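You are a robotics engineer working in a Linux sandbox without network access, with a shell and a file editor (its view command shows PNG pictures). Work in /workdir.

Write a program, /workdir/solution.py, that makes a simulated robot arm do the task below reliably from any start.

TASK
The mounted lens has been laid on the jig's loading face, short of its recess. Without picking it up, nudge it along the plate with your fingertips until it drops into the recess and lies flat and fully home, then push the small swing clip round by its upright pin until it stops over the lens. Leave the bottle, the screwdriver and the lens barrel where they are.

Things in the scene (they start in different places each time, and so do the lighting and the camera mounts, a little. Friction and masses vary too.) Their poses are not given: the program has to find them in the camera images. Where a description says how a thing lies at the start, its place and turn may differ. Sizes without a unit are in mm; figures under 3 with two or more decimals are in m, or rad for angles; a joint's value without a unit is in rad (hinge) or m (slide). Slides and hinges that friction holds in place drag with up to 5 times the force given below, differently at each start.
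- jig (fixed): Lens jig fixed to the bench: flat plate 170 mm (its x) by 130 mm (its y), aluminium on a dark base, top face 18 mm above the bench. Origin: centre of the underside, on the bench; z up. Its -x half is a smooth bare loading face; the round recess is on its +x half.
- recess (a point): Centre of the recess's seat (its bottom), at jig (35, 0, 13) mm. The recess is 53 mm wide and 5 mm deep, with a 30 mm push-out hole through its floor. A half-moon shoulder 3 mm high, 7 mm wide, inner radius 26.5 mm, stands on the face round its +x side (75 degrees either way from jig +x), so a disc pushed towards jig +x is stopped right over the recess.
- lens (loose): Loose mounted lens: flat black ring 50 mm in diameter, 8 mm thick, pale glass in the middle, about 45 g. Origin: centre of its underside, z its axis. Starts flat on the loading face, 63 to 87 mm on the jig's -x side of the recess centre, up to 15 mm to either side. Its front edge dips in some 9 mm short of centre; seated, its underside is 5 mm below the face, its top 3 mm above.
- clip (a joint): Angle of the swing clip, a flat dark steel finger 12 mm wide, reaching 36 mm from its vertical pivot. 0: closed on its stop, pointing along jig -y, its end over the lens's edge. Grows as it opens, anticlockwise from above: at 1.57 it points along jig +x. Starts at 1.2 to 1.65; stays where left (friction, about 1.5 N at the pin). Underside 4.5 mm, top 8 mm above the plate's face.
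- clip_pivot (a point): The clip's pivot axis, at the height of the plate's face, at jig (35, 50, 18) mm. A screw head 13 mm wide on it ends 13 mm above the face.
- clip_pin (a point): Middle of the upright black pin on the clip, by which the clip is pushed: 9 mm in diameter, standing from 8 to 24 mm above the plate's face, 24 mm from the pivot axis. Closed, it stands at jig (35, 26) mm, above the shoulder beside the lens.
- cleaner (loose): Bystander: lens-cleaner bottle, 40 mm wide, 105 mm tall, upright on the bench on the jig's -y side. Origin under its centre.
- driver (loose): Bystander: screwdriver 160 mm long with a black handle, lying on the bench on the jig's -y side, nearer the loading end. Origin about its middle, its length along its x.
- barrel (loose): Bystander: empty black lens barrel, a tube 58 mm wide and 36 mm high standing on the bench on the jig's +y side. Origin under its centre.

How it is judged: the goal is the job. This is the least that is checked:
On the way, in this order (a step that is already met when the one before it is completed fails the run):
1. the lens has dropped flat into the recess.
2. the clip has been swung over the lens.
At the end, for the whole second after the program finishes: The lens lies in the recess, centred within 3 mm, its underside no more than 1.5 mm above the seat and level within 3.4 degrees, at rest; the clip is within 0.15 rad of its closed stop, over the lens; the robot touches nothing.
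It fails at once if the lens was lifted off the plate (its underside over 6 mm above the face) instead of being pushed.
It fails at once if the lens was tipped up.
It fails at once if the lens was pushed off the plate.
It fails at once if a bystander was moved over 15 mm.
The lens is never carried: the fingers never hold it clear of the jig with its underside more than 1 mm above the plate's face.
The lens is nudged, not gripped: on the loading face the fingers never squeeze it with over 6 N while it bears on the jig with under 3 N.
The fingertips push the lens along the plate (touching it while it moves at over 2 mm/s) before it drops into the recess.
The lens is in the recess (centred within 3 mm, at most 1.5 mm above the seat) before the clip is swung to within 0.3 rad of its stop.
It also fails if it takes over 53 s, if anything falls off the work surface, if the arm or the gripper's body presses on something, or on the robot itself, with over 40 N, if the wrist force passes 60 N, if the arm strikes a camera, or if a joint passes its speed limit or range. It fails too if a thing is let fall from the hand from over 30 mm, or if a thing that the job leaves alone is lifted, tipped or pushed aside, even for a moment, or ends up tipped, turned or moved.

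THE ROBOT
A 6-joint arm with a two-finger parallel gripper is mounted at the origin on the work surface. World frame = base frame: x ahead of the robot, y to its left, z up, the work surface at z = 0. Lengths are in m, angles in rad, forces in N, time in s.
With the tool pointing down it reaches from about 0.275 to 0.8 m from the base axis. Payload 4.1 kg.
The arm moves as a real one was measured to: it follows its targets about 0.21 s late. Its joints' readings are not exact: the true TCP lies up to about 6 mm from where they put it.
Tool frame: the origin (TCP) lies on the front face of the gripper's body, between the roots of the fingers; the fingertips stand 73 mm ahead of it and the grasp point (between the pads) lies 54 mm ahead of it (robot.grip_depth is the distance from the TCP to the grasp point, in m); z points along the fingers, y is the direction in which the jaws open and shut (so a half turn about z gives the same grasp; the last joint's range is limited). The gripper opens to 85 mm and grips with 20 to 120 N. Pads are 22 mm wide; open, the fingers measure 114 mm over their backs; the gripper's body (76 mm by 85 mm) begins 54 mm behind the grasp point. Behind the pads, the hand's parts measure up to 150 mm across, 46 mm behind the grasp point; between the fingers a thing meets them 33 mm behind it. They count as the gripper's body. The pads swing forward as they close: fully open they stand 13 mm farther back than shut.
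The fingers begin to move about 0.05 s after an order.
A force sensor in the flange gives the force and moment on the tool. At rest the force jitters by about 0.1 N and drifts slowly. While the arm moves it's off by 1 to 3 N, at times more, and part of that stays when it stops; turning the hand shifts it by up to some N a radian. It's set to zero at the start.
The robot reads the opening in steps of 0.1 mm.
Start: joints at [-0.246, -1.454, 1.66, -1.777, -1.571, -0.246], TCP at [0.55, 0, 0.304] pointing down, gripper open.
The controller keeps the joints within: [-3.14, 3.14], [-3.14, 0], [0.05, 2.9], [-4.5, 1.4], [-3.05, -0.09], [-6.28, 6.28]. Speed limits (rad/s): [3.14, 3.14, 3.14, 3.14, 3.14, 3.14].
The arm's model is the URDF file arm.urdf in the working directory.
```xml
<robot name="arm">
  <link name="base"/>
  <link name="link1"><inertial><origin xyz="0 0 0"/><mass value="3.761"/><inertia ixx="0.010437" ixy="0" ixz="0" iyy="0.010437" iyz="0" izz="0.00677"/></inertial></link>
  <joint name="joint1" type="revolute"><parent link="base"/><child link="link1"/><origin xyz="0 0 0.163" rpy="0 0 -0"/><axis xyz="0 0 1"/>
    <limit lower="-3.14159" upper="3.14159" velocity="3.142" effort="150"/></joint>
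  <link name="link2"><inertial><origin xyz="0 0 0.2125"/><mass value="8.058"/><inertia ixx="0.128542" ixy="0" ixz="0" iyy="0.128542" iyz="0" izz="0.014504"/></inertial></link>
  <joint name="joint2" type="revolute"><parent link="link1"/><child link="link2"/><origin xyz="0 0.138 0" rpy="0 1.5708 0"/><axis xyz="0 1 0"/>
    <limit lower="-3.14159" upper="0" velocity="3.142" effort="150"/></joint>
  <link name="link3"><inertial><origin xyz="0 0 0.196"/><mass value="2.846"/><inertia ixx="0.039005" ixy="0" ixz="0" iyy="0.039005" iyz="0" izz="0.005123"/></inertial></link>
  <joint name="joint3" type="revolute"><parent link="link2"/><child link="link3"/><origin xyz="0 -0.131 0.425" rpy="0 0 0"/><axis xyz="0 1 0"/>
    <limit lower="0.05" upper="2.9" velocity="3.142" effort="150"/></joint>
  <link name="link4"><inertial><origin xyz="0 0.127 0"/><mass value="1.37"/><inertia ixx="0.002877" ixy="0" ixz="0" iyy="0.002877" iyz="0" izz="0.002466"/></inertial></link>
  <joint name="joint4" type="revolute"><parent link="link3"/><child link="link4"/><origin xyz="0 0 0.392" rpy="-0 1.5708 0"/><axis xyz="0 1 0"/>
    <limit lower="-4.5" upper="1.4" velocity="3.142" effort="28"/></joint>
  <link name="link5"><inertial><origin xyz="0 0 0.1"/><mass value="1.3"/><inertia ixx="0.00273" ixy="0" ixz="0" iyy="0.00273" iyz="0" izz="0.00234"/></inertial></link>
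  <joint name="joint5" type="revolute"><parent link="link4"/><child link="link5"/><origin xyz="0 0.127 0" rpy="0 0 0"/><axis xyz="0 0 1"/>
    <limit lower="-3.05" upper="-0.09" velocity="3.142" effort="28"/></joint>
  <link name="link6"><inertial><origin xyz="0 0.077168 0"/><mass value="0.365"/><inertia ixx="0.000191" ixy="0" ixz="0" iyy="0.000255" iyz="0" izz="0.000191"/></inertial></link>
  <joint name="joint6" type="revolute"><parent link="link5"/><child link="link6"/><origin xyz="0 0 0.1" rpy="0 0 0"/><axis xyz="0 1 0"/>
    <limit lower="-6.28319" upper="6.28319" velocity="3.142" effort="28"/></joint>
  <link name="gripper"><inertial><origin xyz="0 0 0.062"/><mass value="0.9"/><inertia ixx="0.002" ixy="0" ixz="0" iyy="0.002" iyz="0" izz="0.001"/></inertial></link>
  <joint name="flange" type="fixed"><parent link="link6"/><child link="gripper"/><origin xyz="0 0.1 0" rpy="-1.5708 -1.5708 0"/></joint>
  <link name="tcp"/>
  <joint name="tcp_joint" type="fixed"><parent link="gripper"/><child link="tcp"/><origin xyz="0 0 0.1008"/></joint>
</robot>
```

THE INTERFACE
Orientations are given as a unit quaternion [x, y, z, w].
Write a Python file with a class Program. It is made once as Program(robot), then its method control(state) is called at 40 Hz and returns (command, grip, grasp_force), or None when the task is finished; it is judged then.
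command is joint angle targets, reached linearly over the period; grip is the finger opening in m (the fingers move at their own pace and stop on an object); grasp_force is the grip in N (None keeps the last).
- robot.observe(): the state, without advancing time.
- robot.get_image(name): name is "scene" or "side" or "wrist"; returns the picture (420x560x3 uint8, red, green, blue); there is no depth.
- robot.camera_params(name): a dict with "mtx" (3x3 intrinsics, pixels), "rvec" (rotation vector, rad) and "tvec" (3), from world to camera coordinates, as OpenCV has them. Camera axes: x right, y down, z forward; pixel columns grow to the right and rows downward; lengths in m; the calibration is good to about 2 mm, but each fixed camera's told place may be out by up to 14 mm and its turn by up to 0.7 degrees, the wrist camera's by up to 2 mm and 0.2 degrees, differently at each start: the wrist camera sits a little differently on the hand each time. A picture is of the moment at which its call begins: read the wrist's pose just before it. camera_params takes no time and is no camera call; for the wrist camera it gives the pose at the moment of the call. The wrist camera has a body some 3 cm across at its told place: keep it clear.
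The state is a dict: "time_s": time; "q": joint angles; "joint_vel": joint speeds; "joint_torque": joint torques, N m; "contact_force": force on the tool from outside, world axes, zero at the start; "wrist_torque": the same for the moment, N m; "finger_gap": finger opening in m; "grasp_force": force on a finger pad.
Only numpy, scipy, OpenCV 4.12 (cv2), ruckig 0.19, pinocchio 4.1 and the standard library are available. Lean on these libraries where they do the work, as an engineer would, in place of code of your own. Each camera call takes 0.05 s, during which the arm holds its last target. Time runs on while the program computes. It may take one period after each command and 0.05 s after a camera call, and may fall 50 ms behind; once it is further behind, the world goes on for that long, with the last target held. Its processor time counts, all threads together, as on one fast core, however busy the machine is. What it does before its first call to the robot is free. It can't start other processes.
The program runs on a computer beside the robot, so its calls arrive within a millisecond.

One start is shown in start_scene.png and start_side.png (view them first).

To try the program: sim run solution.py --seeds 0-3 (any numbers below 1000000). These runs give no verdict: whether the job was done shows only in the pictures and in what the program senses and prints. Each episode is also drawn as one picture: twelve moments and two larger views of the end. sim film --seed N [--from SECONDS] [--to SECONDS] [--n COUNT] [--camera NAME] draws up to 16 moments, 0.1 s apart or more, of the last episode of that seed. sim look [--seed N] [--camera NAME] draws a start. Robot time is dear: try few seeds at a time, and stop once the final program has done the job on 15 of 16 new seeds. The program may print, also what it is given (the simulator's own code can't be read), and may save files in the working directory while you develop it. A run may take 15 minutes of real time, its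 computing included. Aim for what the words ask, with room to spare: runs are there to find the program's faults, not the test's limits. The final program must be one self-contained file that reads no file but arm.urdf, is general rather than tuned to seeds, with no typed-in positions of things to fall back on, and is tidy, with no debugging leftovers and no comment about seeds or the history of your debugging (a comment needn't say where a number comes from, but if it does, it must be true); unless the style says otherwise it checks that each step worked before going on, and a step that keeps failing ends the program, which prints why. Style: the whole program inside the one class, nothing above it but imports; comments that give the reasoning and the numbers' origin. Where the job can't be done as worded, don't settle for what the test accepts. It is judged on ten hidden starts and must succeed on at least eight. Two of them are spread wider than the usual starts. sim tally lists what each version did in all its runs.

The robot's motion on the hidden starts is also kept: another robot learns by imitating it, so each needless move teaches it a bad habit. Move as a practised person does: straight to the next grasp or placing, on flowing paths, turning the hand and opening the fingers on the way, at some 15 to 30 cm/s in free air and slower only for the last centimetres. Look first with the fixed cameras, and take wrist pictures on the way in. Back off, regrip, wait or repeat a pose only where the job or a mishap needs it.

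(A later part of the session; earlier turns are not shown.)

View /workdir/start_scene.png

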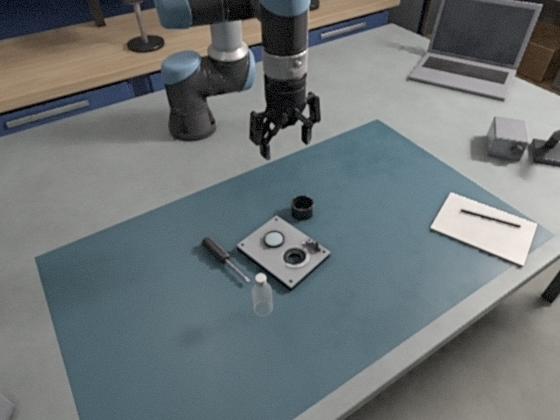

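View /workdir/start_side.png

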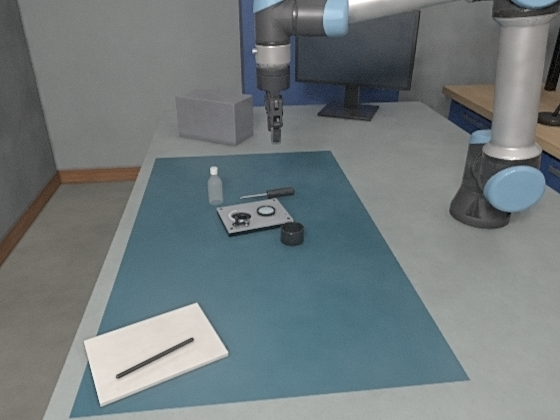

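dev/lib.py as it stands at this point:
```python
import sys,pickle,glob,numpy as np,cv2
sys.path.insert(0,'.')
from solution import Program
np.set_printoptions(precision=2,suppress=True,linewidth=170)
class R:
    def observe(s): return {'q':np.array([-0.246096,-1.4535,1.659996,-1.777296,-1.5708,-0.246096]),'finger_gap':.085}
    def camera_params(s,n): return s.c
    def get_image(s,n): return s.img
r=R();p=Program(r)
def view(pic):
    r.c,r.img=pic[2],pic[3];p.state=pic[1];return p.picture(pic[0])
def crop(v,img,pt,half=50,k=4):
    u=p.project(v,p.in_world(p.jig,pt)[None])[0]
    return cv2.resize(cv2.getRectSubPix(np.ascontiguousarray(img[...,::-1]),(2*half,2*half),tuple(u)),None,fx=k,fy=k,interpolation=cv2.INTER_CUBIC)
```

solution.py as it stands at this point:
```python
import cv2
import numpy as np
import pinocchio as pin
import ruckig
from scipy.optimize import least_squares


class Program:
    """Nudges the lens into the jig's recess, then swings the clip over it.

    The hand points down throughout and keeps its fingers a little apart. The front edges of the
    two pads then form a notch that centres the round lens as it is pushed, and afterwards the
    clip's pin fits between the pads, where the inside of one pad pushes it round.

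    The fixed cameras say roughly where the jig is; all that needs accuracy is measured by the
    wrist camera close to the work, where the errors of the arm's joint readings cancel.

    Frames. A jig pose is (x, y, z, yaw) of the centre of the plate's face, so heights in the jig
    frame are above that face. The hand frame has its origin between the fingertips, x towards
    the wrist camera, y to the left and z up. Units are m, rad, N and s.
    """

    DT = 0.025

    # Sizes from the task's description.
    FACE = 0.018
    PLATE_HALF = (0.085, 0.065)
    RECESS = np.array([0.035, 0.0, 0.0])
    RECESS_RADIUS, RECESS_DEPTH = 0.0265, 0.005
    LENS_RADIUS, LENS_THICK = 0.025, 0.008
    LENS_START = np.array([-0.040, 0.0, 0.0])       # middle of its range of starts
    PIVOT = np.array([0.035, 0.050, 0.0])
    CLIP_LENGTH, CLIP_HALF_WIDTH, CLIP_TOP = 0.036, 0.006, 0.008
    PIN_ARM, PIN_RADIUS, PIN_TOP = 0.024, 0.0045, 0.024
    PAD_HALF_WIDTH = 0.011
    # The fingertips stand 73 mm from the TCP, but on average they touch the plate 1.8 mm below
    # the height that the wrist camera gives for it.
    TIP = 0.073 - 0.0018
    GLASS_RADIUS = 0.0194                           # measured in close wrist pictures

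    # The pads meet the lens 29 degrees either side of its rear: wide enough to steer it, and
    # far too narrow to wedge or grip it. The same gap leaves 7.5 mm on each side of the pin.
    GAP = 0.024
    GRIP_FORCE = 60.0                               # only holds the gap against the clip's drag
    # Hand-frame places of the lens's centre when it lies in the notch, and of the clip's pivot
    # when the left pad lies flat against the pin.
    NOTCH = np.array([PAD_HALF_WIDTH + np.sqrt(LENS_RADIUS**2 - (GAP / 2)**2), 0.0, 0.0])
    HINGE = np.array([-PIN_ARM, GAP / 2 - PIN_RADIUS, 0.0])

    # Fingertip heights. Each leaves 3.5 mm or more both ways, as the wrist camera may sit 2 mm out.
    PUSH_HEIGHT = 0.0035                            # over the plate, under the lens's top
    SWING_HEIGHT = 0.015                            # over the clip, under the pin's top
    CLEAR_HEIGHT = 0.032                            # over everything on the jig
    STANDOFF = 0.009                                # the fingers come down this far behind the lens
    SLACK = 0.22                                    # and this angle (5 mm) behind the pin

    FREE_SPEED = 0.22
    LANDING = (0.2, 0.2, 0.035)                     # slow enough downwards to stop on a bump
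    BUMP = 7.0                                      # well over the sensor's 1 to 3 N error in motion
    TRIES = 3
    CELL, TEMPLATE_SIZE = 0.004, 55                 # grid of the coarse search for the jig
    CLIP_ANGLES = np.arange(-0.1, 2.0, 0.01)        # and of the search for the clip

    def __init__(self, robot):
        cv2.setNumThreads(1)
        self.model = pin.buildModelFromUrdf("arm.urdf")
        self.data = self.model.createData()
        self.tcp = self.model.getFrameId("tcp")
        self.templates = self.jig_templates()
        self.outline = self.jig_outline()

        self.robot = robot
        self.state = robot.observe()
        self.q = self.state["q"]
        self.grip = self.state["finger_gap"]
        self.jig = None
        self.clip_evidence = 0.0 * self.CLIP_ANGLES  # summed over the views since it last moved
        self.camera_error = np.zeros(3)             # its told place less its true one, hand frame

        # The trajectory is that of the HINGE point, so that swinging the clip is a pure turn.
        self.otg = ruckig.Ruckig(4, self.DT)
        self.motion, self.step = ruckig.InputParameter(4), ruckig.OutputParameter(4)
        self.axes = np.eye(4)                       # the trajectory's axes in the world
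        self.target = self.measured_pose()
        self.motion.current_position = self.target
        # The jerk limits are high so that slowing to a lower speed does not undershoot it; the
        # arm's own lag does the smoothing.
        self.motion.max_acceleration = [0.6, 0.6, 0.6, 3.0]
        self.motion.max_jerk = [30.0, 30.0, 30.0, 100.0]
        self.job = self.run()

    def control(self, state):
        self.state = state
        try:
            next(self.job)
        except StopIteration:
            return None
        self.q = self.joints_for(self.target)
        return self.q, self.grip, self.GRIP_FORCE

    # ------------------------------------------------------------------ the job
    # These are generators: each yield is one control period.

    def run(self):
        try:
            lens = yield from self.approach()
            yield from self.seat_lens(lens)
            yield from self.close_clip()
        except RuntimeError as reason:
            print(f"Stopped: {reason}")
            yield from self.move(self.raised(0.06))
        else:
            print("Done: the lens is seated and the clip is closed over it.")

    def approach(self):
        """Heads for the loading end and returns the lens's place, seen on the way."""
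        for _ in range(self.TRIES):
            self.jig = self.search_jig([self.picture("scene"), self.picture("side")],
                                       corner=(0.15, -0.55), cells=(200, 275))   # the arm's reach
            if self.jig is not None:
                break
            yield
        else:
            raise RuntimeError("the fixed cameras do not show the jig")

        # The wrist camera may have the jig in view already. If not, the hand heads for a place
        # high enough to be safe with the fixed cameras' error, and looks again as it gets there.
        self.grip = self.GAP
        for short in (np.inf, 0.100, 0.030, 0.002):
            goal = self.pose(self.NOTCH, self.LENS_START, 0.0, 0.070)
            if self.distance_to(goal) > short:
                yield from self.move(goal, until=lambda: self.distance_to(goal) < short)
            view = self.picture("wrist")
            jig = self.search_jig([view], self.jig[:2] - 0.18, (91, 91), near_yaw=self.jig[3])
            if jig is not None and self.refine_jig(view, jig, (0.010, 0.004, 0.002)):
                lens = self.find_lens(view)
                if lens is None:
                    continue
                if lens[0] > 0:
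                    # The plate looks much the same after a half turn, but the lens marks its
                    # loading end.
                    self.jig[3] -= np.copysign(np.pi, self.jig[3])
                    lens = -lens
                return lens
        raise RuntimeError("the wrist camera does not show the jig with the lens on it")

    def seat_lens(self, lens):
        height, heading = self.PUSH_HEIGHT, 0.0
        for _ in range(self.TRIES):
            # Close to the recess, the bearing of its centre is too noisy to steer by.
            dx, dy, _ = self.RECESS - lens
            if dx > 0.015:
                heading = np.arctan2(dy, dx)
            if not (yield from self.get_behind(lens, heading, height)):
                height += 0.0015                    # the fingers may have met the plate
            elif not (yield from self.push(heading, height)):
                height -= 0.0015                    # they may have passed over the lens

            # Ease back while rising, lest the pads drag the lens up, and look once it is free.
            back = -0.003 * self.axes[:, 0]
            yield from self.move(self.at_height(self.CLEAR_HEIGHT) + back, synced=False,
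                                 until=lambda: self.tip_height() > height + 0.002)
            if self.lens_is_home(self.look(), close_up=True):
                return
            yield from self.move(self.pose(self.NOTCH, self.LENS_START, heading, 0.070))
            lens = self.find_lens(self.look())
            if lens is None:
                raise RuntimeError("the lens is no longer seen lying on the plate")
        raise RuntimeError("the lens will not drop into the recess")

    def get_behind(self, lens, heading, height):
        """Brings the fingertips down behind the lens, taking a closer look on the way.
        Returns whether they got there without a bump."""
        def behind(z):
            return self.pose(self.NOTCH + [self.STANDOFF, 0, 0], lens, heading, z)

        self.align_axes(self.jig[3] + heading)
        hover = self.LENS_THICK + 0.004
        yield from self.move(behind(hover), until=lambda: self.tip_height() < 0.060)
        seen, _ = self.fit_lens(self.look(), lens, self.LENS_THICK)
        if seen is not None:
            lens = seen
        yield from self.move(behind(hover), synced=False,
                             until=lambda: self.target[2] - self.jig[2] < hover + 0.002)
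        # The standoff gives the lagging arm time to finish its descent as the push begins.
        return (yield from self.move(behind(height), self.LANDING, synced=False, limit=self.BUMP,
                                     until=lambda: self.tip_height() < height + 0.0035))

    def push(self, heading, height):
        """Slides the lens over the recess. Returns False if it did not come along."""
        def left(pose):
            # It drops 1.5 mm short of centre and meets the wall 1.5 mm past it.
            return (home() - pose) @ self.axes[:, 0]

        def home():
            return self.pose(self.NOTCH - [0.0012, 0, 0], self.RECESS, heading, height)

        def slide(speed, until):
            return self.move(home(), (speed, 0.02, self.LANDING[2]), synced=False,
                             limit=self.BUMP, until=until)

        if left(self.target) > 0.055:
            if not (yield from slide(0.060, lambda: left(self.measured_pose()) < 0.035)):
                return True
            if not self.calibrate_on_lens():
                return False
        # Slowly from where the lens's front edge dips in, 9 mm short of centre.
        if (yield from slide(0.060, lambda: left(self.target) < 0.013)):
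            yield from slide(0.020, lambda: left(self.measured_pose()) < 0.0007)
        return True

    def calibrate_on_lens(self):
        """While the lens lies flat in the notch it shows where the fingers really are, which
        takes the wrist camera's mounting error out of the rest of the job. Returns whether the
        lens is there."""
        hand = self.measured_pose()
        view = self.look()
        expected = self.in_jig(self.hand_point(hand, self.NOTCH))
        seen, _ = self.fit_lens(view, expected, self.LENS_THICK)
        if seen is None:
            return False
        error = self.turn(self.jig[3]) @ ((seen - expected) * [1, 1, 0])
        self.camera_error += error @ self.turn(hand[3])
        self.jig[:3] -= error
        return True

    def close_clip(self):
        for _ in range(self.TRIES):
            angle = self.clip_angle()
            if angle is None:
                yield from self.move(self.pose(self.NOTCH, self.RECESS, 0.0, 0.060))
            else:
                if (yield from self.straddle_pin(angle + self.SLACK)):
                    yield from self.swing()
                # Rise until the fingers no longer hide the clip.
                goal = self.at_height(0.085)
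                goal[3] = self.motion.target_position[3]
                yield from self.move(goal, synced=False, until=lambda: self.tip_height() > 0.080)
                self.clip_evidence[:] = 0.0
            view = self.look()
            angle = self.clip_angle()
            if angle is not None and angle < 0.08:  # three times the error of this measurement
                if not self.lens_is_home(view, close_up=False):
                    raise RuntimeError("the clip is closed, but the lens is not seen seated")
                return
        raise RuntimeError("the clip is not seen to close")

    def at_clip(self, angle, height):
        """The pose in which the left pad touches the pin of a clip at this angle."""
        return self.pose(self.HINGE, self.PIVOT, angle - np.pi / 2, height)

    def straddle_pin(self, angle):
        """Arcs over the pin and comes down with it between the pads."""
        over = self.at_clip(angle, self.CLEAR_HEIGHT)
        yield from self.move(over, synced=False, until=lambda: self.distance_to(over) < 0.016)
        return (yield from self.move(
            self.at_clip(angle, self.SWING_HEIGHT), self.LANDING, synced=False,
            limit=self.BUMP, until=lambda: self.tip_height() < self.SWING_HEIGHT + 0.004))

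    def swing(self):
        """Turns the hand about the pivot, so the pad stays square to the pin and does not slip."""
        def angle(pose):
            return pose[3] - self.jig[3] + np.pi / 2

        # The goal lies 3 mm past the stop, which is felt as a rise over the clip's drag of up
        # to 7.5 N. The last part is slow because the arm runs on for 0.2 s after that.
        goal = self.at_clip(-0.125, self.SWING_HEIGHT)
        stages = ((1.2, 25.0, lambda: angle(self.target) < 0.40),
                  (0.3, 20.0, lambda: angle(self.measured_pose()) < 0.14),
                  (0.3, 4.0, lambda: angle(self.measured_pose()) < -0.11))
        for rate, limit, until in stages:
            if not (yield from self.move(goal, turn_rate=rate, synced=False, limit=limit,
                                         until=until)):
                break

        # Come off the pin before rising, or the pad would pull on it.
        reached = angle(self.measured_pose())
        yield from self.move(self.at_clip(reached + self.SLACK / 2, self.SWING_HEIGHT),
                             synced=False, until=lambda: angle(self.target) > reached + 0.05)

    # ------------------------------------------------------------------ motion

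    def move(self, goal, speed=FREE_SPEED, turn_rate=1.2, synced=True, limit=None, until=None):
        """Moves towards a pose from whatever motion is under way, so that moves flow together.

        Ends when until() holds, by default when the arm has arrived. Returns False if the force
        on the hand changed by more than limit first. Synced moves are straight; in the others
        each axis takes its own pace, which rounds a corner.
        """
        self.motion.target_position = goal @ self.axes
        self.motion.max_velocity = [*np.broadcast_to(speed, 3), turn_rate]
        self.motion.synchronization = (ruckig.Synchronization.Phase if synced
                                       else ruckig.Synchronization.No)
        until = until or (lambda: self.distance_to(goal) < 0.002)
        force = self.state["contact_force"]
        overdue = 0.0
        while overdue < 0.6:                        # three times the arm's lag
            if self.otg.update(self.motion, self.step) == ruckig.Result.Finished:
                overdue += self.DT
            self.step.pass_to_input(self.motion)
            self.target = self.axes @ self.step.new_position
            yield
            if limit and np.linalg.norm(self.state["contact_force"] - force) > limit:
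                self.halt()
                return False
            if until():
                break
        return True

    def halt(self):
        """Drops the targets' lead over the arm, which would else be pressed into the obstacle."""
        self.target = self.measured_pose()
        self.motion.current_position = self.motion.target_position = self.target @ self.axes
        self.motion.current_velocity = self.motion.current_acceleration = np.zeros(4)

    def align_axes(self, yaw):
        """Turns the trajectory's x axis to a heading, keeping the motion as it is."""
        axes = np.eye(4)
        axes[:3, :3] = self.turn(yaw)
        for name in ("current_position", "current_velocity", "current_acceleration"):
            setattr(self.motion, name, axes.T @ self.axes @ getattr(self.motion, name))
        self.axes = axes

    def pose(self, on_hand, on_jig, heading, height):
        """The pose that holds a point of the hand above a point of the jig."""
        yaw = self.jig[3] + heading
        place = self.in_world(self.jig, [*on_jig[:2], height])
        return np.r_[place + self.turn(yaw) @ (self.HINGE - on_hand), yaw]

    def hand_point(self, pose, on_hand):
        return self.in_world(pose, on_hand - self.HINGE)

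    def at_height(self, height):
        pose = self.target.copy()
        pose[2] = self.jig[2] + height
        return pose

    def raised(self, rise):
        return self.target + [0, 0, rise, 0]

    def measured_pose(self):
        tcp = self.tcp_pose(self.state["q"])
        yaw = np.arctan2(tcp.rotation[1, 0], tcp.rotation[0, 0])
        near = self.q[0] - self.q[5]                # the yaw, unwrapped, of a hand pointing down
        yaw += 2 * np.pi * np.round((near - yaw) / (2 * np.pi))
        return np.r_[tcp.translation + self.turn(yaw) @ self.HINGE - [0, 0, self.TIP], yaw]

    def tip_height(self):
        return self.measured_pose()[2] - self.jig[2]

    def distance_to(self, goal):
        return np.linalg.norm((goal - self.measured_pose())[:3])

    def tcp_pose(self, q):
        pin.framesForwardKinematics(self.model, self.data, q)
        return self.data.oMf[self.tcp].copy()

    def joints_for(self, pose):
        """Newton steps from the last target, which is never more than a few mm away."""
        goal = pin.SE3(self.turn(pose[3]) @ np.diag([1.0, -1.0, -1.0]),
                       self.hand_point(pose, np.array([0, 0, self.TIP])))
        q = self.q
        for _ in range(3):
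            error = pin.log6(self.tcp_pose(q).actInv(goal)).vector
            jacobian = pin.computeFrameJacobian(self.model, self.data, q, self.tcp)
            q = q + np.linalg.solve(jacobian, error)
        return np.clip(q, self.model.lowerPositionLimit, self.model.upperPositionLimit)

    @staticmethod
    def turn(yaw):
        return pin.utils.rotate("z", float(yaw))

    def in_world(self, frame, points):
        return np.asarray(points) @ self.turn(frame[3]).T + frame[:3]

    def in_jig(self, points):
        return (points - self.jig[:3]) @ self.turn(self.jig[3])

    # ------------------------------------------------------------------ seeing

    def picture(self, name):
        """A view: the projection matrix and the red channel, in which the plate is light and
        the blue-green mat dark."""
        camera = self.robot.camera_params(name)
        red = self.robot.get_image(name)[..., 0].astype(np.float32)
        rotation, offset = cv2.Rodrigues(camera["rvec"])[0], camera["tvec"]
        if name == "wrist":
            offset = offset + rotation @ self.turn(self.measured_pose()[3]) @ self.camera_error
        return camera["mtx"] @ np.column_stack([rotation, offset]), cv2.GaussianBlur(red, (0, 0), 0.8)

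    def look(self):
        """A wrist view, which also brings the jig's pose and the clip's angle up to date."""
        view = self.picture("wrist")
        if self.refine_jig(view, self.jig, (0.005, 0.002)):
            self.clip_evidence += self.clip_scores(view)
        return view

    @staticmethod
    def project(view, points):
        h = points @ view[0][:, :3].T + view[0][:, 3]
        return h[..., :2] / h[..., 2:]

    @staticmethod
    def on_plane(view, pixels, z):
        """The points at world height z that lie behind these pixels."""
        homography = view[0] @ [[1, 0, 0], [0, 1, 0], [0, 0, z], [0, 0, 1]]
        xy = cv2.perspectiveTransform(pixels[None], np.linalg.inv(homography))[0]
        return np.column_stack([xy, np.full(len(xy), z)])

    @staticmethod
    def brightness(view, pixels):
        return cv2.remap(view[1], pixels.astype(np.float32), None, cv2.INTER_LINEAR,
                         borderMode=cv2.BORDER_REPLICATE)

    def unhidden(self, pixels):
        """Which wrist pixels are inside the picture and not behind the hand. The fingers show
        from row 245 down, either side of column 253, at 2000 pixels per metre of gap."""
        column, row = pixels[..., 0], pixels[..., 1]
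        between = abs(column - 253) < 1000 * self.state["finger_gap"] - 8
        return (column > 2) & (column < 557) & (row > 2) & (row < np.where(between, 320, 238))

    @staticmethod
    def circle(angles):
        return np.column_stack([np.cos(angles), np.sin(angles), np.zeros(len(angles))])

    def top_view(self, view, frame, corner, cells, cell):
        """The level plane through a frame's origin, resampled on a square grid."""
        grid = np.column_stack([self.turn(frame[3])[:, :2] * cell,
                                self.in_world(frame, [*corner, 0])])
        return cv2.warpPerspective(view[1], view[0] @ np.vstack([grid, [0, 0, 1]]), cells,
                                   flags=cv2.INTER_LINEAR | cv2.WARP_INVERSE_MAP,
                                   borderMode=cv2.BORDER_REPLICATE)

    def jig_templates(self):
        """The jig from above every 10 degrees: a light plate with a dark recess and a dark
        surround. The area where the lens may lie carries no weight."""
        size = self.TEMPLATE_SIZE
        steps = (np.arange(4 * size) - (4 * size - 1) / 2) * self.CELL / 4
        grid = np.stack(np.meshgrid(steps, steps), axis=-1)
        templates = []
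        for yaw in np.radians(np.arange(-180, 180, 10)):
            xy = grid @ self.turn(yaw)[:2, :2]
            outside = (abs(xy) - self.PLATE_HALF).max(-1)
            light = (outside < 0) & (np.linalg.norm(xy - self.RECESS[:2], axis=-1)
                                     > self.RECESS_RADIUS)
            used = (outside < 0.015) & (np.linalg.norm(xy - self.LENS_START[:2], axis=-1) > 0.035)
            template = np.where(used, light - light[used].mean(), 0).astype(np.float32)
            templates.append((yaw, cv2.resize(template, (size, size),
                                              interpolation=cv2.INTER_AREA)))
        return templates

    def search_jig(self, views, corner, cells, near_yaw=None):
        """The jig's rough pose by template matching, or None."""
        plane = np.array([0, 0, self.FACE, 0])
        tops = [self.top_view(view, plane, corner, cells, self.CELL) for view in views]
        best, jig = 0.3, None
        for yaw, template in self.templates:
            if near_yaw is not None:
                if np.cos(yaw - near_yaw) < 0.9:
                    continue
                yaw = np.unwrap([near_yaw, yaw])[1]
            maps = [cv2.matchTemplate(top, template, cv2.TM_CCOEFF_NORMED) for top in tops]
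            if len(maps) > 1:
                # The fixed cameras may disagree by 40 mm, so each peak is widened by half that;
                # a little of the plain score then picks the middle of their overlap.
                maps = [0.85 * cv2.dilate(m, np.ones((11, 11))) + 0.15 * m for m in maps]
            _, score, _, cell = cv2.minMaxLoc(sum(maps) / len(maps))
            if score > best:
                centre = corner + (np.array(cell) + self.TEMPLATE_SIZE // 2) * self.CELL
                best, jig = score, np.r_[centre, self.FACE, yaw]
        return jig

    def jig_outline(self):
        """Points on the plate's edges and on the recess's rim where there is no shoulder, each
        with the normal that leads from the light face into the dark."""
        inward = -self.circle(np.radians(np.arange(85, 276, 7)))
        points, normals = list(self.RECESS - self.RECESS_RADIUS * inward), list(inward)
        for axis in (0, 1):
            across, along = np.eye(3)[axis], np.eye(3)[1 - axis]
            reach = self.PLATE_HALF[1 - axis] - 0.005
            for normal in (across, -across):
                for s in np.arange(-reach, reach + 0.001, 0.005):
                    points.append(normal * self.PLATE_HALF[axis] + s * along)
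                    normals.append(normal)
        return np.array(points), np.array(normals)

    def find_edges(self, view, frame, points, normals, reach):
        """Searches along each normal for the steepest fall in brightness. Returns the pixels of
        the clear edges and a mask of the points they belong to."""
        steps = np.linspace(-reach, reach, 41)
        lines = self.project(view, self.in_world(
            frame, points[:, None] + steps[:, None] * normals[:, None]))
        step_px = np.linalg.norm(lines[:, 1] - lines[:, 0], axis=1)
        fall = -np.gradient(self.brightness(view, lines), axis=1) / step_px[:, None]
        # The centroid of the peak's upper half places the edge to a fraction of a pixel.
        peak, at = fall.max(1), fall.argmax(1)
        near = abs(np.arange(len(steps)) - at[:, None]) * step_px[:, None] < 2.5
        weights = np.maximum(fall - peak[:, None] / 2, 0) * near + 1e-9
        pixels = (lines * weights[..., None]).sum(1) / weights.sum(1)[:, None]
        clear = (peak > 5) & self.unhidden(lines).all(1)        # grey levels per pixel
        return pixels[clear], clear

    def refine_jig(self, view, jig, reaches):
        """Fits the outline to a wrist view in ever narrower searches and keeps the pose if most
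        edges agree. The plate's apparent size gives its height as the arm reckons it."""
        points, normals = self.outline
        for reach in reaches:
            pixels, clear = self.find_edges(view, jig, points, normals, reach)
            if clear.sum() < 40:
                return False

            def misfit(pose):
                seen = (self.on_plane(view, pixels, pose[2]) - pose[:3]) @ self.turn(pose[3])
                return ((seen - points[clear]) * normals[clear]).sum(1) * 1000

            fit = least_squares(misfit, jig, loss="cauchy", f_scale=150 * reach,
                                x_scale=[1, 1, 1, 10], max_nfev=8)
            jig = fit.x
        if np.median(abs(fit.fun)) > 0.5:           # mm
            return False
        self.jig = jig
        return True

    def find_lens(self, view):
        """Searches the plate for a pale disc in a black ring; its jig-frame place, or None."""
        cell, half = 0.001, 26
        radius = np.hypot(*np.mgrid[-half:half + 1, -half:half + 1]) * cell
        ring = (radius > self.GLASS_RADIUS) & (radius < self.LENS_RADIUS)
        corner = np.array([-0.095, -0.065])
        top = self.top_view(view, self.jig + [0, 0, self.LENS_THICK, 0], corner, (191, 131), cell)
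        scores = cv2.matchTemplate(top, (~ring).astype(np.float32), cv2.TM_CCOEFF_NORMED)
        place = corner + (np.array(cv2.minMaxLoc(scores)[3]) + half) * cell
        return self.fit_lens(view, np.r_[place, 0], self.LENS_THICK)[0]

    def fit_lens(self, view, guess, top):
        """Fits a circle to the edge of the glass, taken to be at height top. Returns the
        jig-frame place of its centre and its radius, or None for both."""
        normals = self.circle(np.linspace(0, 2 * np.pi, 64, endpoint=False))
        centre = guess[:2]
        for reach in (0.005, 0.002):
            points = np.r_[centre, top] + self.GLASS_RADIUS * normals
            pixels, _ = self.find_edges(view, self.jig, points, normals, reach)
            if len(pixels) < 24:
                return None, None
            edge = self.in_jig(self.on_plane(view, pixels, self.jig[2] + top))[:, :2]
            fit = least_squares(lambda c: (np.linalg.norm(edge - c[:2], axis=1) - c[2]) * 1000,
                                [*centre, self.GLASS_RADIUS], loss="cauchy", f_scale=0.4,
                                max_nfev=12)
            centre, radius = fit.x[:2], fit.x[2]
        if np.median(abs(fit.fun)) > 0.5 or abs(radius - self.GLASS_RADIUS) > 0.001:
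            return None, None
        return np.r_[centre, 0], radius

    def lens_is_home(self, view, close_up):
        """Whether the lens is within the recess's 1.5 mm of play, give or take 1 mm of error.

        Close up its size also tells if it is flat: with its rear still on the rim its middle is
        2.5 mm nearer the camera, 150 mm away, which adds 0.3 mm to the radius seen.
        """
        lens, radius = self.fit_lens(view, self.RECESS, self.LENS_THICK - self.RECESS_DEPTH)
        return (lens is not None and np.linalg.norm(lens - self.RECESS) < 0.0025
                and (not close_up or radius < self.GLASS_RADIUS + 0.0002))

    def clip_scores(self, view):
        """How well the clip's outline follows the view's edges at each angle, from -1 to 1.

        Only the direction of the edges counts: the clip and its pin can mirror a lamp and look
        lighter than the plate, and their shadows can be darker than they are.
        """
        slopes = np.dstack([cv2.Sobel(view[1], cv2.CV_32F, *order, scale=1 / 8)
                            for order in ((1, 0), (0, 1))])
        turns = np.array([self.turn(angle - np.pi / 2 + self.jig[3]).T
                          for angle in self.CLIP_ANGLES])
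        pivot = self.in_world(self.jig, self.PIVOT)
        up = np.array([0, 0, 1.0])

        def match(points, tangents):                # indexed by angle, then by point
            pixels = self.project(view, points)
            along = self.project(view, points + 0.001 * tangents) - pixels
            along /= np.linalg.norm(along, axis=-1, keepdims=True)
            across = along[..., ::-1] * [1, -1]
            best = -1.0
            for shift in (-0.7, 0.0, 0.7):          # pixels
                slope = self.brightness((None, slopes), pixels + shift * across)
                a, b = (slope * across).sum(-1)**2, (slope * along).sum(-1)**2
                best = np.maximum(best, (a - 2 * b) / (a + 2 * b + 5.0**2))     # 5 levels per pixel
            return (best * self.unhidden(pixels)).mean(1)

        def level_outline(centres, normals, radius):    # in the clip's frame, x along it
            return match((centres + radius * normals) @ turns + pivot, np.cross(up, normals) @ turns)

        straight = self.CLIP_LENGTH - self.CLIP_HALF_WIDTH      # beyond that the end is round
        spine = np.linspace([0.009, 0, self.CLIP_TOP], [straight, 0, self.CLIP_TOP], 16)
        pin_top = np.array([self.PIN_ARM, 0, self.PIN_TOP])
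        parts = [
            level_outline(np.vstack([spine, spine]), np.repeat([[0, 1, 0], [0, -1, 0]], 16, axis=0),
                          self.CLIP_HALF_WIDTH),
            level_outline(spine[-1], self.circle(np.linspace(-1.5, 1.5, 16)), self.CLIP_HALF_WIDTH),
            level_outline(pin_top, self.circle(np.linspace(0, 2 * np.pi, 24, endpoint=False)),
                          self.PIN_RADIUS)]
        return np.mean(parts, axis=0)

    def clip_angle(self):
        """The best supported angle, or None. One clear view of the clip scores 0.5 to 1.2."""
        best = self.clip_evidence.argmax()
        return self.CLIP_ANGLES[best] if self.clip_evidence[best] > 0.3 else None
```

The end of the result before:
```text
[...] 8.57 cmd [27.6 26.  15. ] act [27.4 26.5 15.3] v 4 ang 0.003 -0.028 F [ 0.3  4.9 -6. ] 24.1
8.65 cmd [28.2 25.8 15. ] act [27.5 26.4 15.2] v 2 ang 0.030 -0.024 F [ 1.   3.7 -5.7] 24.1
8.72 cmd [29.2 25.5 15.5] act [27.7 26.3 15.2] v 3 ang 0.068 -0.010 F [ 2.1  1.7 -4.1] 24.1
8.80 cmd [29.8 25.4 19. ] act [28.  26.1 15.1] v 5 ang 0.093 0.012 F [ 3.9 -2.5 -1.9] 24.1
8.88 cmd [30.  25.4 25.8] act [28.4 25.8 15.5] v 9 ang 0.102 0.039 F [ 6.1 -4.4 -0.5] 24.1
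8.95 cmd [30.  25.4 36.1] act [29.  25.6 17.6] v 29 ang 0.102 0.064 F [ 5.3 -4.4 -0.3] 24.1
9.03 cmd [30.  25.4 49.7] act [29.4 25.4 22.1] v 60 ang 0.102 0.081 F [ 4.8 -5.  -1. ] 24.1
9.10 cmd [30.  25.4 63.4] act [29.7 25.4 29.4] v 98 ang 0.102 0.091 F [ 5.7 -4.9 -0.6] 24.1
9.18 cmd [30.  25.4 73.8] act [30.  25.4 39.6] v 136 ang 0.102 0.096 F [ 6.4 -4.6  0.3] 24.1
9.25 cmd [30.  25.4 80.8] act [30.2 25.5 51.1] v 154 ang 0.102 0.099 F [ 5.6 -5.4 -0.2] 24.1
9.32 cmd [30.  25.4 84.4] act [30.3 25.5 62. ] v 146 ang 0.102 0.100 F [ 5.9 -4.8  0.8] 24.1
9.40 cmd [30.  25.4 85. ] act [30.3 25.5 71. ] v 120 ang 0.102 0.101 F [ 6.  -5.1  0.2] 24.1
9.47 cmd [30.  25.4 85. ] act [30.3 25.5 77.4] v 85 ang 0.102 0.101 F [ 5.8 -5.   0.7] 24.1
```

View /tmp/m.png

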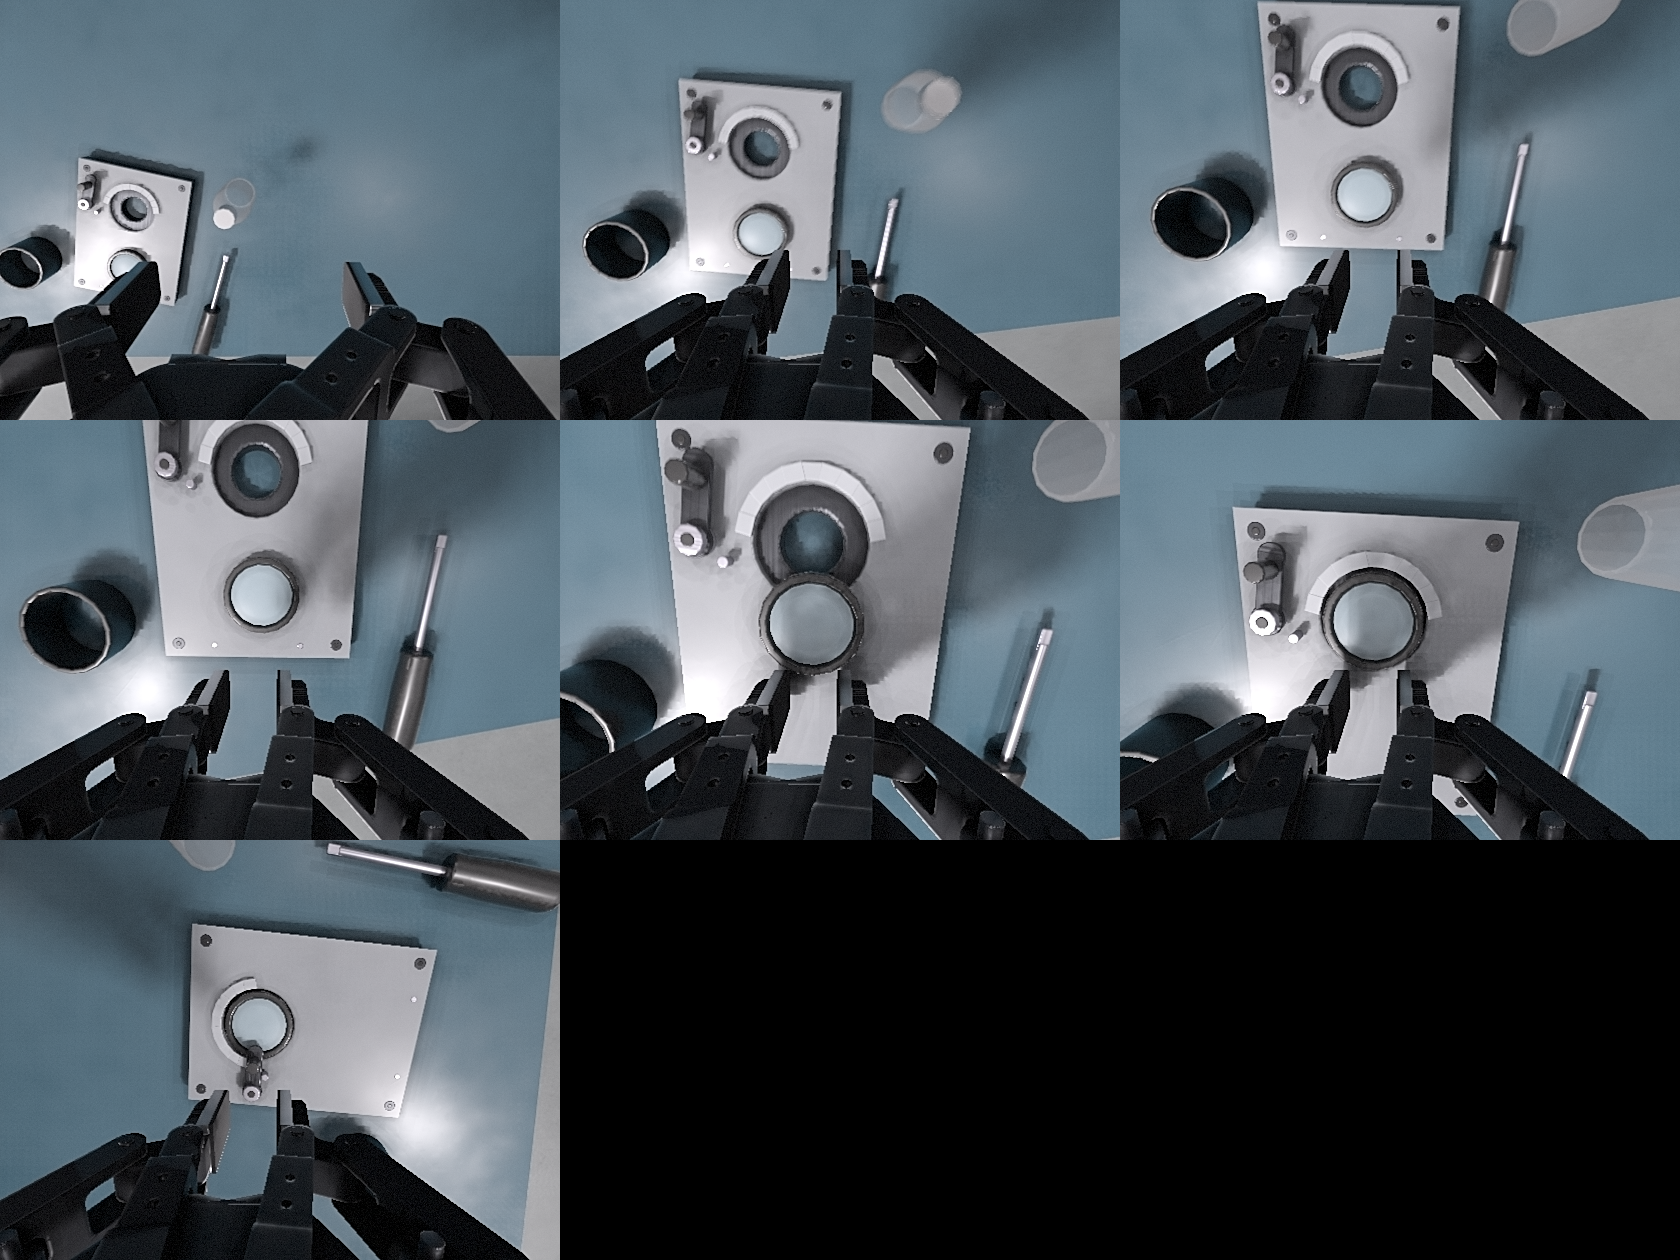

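```bash
cd /workdir; cat > dev/ed6.py <<'E'
s=open('solution.py').read()
def rep(a,b):
    global s
    assert s.count(a)==1,(s.count(a),a); s=s.replace(a,b)
rep("(np.inf, 0.100, 0.030, 0.002)","(np.inf, 0.075, 0.025, 0.002)")
rep("""    def brightness(view, pixels):
        return cv2.remap(view[1], pixels""","""    def sample(image, pixels):
        return cv2.remap(image, pixels""")
rep("self.brightness(view, lines)","self.sample(view[1], lines)")
rep("self.brightness((None, slopes), pixels","self.sample(slopes, pixels")
rep("""or None. One clear view of the clip scores 0.5 to 1.2.\"\"\"""","""or None. In one clear view the true angle scores 0.3 to
        0.75, and others 0.25 at most.\"\"\"""")
rep("self.clip_evidence[best] > 0.3","self.clip_evidence[best] > 0.26")
rep("angle < 0.08:  # three times the error of this measurement","angle < 0.08:  # twice the error of this measurement")
rep("""        def left(pose):
            # It drops 1.5 mm short of centre and meets the wall 1.5 mm past it.
            return (home() - pose) @ self.axes[:, 0]

        def home():
            return self.pose(self.NOTCH - [0.0012, 0, 0], self.RECESS, heading, height)
""","""        level = self.jig[2] + height                # kept, so that the push stays flat

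        def home():
            # The lens drops 1.5 mm short of centre and meets the wall 1.5 mm past it.
            return self.pose(self.NOTCH - [0.0012, 0, 0], self.RECESS, heading, level - self.jig[2])

        def left(pose):
            return (home() - pose) @ self.axes[:, 0]
""")
rep("SLACK = 0.22                                    # and this angle (5 mm)","SLACK = 0.25                                    # and this angle (6 mm)")
rep("""        yield from self.move(self.raised(0.06))""","""        yield from self.move(self.target + [0, 0, 0.060, 0])""")
rep("""    def raised(self, rise):
        return self.target + [0, 0, rise, 0]

""","")
rep("        up = np.array([0, 0, 1.0])\n","")
rep("""            return match((centres + radius * normals) @ turns + pivot, np.cross(up, normals) @ turns)""",
"""            return match((centres + radius * normals) @ turns + pivot,
                         np.cross([0, 0, 1], normals) @ turns)""")
rep("""            for shift in (-0.7, 0.0, 0.7):          # pixels
""","""            # An edge within 0.7 pixels counts for the outline if it runs along it and against if
            # it crosses; one fainter than 5 grey levels per pixel counts little either way.
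            for shift in (-0.7, 0.0, 0.7):
""")
rep("     # 5 levels per pixel","")
rep("""        return camera["mtx"] @ np.column_stack([rotation, offset]), cv2.GaussianBlur(red, (0, 0), 0.8)""",
"""        projection = camera["mtx"] @ np.column_stack([rotation, offset])
        return projection, cv2.GaussianBlur(red, (0, 0), 0.8)""")
open('solution.py','w').write(s)
E
python dev/ed6.py; awk 'length>100' solution.py
cat > dev/stress.py <<'E'
from lib import *
rng=np.random.default_rng(0);bad=0
p.state={**r.observe(),'contact_force':np.zeros(3)}
for i in range(6000):
    g=p.target+rng.normal(size=4)*rng.choice([0,1e-4,.003,.03,.1],4)*[1,1,1,5] if i%3 else p.axes@p.motion.target_position+rng.normal(size=4)*1e-3
    n=[rng.integers(1,40)]
    def u(): n[0]-=1;return n[0]<=0
    if i%5==0:p.align_axes(rng.uniform(-1,1))
    try:
        for _ in p.move(g,[.22,p.LANDING,(.02,.02,.035)][rng.integers(3)],synced=rng.random()<.5,until=u):pass
    except Exception as e: bad+=1;print(type(e),str(e)[:100])
print('ruckig errors',bad)
E
python dev/stress.py | tail -5
cat solution.py dev/logtail.py > dev/t1.py; cat >> dev/t1.py <<'E'
_Q=Program
class Program(_Q):
    n=0;m=0
    def pose(s,h,j,hd,z):
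        if s.n==1 and j is s.RECESS and s.jig is not None and z<.01: h=h+[.0045,0,0]
        return super().pose(h,j,hd,z)
    def push(s,*a):
        s.n+=1; return (yield from super().push(*a))
    def swing(s):
        s.m+=1
        if s.m==1:
            yield from s.move(s.at_clip(.2,s.SWING_HEIGHT),synced=False,until=lambda:False); yield from s.move(s.at_clip(.32,s.SWING_HEIGHT),synced=False)
        else: yield from super().swing()
E
cat solution.py dev/logtail.py > dev/t2.py; cat >> dev/t2.py <<'E'
Program.PUSH_HEIGHT=-.002
E
sim run dev/t1.py --seeds 108; sim run dev/t2.py --seeds 122
```

```text
    BUMP = 7.0                                      # well over the sensor's 1 to 3 N error in motion
ruckig errors 0
seed 108: ran (13.97 s)
  peaks (forces smoothed over 0.04 s; joint_speed as a share of its limit): {'wrist_N': 13.54, 'joint_speed': 0.37}
  printed:
    0.00 jig True [625.1 123.9  22.3  32.3] tip 210.4
    0.00 lens (array([-40. ,   0.2]), 19.52) guess [-40.  -1.]
    1.25 jig True [625.5 125.5  22.2  30.9] tip 55.8
    1.25 lens (array([-40. ,   0.7]), 19.5) guess [-40.    0.2]
    2.85 jig True [625.6 125.4  22.7  32.4] tip 3.1
    2.85 lens (array([-4.6,  0.4]), 19.4) guess [-3.1  0.1]
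    4.12 jig True [626.9 124.8  22.9  30.4] tip 5.4
    4.12 lens (array([35.1,  0.2]), 19.44) guess [35.  0.]
    4.12 clip 1.24 score 1.34 next 0.36
    8.43 jig True [628.3 124.8  22.2  29.9] tip 80.9
    8.43 clip 0.19 score 0.43 next 0.09
    8.43 clip 0.19 score 0.43 next 0.09
    11.60 force stop [12.1 -2.3 -4.9] yaw-rel -0.08
    12.62 jig True [628.6 124.8  22.3  29. ] tip 80.1
    12.62 clip -0.01 score 0.36 next 0.06
    12.62 lens (array([34.1,  0.1]), 19.61) guess [35.  0.]
    Done: the lens is seated and the clip is closed over it.
    12.62 camera_error [-1.4  0.3  0. ]
    data/run_20069898.pkl
seed 108 drawn, picture: /workdir/pics/film_19_108.png
1 run
seed 122: stopped at 2.04 s: the force at the wrist passed 60 N (2.04 s)
  peaks (forces smoothed over 0.04 s; joint_speed as a share of its limit): {'wrist_N': 60.96, 'joint_speed': 0.21}
  printed:
    0.00 jig True [ 540.    -0.7   21.8 -140. ] tip 210.9
    0.00 lens (array([-23.1, -25.7]), 19.51) guess [-23. -26.]
    1.25 jig True [ 538.5   -0.4   20.8 -137. ] tip 56.8
    1.25 lens (array([-23.2, -25.9]), 19.49) guess [-23.1 -25.7]
    1.98 force stop [-12.3   2.5  31.8] yaw-rel 1.987
seed 122 drawn, picture: /workdir/pics/film_20_122.png
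1 run
```

```bash
cd /workdir; cat > dev/ed7.py <<'E'
s=open('solution.py').read()
def rep(a,b):
    global s
    assert s.count(a)==1,(s.count(a),a); s=s.replace(a,b)
rep("# slow enough downwards to stop on a bump","# per axis, when coming down beside a thing")
rep("# well over the sensor's 1 to 3 N error in motion","# well over the sensor's 3 N error in motion")
rep("""        # The standoff gives the lagging arm time to finish its descent as the push begins.
        return (yield from self.move(behind(height), self.LANDING, synced=False, limit=self.BUMP,
                                     until=lambda: self.tip_height() < height + 0.0035))
""","""        # The plate is unyielding, so the last 3 mm are slower still. The standoff gives the
        # lagging arm time to finish them as the push begins.
        goal = behind(height)
        return ((yield from self.move(goal, self.LANDING, synced=False, limit=self.BUMP,
                                      until=lambda: self.target[2] < goal[2] + 0.004))
                and (yield from self.move(goal, 0.015, synced=False, limit=self.BUMP,
                                          until=lambda: self.tip_height() < height + 0.003)))
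""")
rep("""            if not (yield from slide(0.060, lambda: left(self.measured_pose()) < 0.035)):
                return True
""","""            if not (yield from slide(0.060, lambda: left(self.measured_pose()) < 0.035)):
                return "blocked"
""")
rep("""            if not self.calibrate_on_lens():
                return False
""","""            if not self.calibrate_on_lens():
                return "missed"
""")
rep("""0.0007)
        return True
""","""0.0007)
        return "pushed"
""")
rep('''"""Slides the lens over the recess. Returns False if it did not come along."""''','''"""Slides the lens over the recess. Returns "pushed", "blocked" or "missed"."""''')
rep("""            if not (yield from self.get_behind(lens, heading, height)):
                height += 0.0015                    # the fingers may have met the plate
            elif not (yield from self.push(heading, height)):
                height -= 0.0015                    # they may have passed over the lens
""","""            landed = yield from self.get_behind(lens, heading, height)
            outcome = (yield from self.push(heading, height)) if landed else "blocked"
""")
rep("""                raise RuntimeError("the lens is no longer seen lying on the plate")
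""","""                raise RuntimeError("the lens is no longer seen lying on the plate")
            # Blocked fingers have likely met the plate; ones that missed passed over the lens.
            height += {"pushed": 0.0, "blocked": 0.0025, "missed": -0.0025}[outcome]
""")
open('solution.py','w').write(s)
E
python dev/ed7.py
cat solution.py dev/logtail.py > dev/t1.py; cat >> dev/t1.py <<'E'
_Q=Program
class Program(_Q):
    n=0
    def pose(s,h,j,hd,z):
        if s.n==1 and j is s.RECESS and s.jig is not None and z<.01: h=h+[.008,0,0]
        return super().pose(h,j,hd,z)
    def push(s,*a):
        s.n+=1; return (yield from super().push(*a))
E
cat solution.py dev/logtail.py > dev/t2.py; cat >> dev/t2.py <<'E'
Program.PUSH_HEIGHT=-.002
E
sim run dev/t1.py --seeds 108; sim run dev/t2.py --seeds 122
```

```text
seed 108: ran (13.3 s)
  peaks (forces smoothed over 0.04 s; joint_speed as a share of its limit): {'wrist_N': 15.84, 'joint_speed': 0.38}
  printed:
    0.00 jig True [625.1 123.9  22.3  32.3] tip 210.4
    0.00 lens (array([-40. ,   0.2]), 19.52) guess [-40.  -1.]
    1.25 jig True [625.5 125.5  22.2  30.9] tip 55.8
    1.25 lens (array([-40. ,   0.7]), 19.5) guess [-40.    0.2]
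    2.85 jig True [625.8 125.5  22.6  32.5] tip 3.1
    2.85 lens (array([-7.9,  0.4]), 19.41) guess [-6.4  0.1]
    4.12 jig True [626.9 124.8  22.9  30.8] tip 5.4
    4.12 lens (array([32. ,  1.4]), 20.08) guess [35.  0.]
    5.12 jig True [627.  125.2  22.8  30.5] tip 69.2
    5.12 lens (array([33.4, -0.2]), 19.14) guess [33.  0.]
    5.55 jig True [627.  125.2  22.8  30.9] tip 59.8
    5.55 lens (array([33.7, -0.2]), 19.07) guess [33.4 -0.2]
    7.38 jig True [626.8 124.8  23.   29.7] tip 5.9
    7.38 lens (array([35.3,  0.2]), 19.43) guess [35.  0.]
    7.38 clip 1.24 score 2.8 next 0.89
    10.93 force stop [11.9  2.5 -5.3] yaw-rel -0.018
    11.95 jig True [628.5 124.8  22.3  29.2] tip 80.9
    11.95 clip -0.03 score 0.39 next 0.07
    11.95 lens (array([34.2,  0.1]), 19.6) guess [35.  0.]
    Done: the lens is seated and the clip is closed over it.
    11.95 camera_error [-1.5  0.3  0. ]
    data/run_20135325.pkl
seed 108 drawn, picture: /workdir/pics/film_21_108.png
1 run
seed 122: ran (14.8 s)
  peaks (forces smoothed over 0.04 s; joint_speed as a share of its limit): {'wrist_N': 49.89, 'joint_speed': 0.37}
  printed:
    0.00 jig True [ 540.    -0.7   21.8 -140. ] tip 210.9
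    0.00 lens (array([-23.1, -25.7]), 19.51) guess [-23. -26.]
    1.25 jig True [ 538.5   -0.4   20.8 -137. ] tip 56.8
    1.25 lens (array([-23.2, -25.9]), 19.49) guess [-23.1 -25.7]
    1.98 force stop [-2.4  1.  11.8] yaw-rel 1.987
    2.00 jig True [ 538.5   -0.1   21.2 -137.1] tip 1.2
    2.00 lens (array([32. ,  1.1]), 18.74) guess [35.  0.]
    2.98 jig True [ 539.3   -0.    22.  -140.9] tip 67.8
    2.98 lens (array([-23.7, -25.7]), 19.54) guess [-24. -26.]
    3.38 jig True [ 539.2   -0.4   21.3 -141.3] tip 60.6
    3.38 lens (array([-23.6, -25.7]), 19.53) guess [-23.7 -25.7]
    4.33 force stop [-5.9  0.8 10.4] yaw-rel 1.984
    4.55 jig True [ 538.4   -0.1   21.6 -137.4] tip 2.7
    4.55 lens (array([31. ,  0.7]), 19.03) guess [35.  0.]
    5.33 jig True [ 539.3   -0.    22.  -140.7] tip 68.1
    5.33 lens (array([-23.6, -25.7]), 19.53) guess [-24. -26.]
    5.75 jig True [ 539.2   -0.4   21.2 -141.3] tip 58.7
    5.75 lens (array([-23.6, -25.7]), 19.54) guess [-23.6 -25.7]
    7.38 jig True [ 538.9   -0.2   21.8 -136.9] tip 2.4
    7.38 lens (array([  4.5, -14. ]), 19.39) guess [  5.  -13.5]
    8.65 jig True [ 539.3   -0.1   22.4 -139.3] tip 5.6
    8.65 lens (array([34.9,  0.2]), 19.42) guess [35.  0.]
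    8.65 clip 1.49 score 1.5 next 0.58
    12.43 force stop [ 8.2  3.2 -4.2] yaw-rel -0.008
    13.45 jig True [ 541.2    0.2   21.7 -140.9] tip 80.8
    13.45 clip -0.02 score 0.36 next 0.14
    13.45 lens (array([33.9, -0.2]), 19.62) guess [35.  0.]
    Done: the lens is seated and the clip is closed over it.
    13.45 camera_error [-0.7 -0.2  0. ]
    data/run_20166566.pkl
seed 122 drawn, picture: /workdir/pics/film_22_122.png
1 run
```

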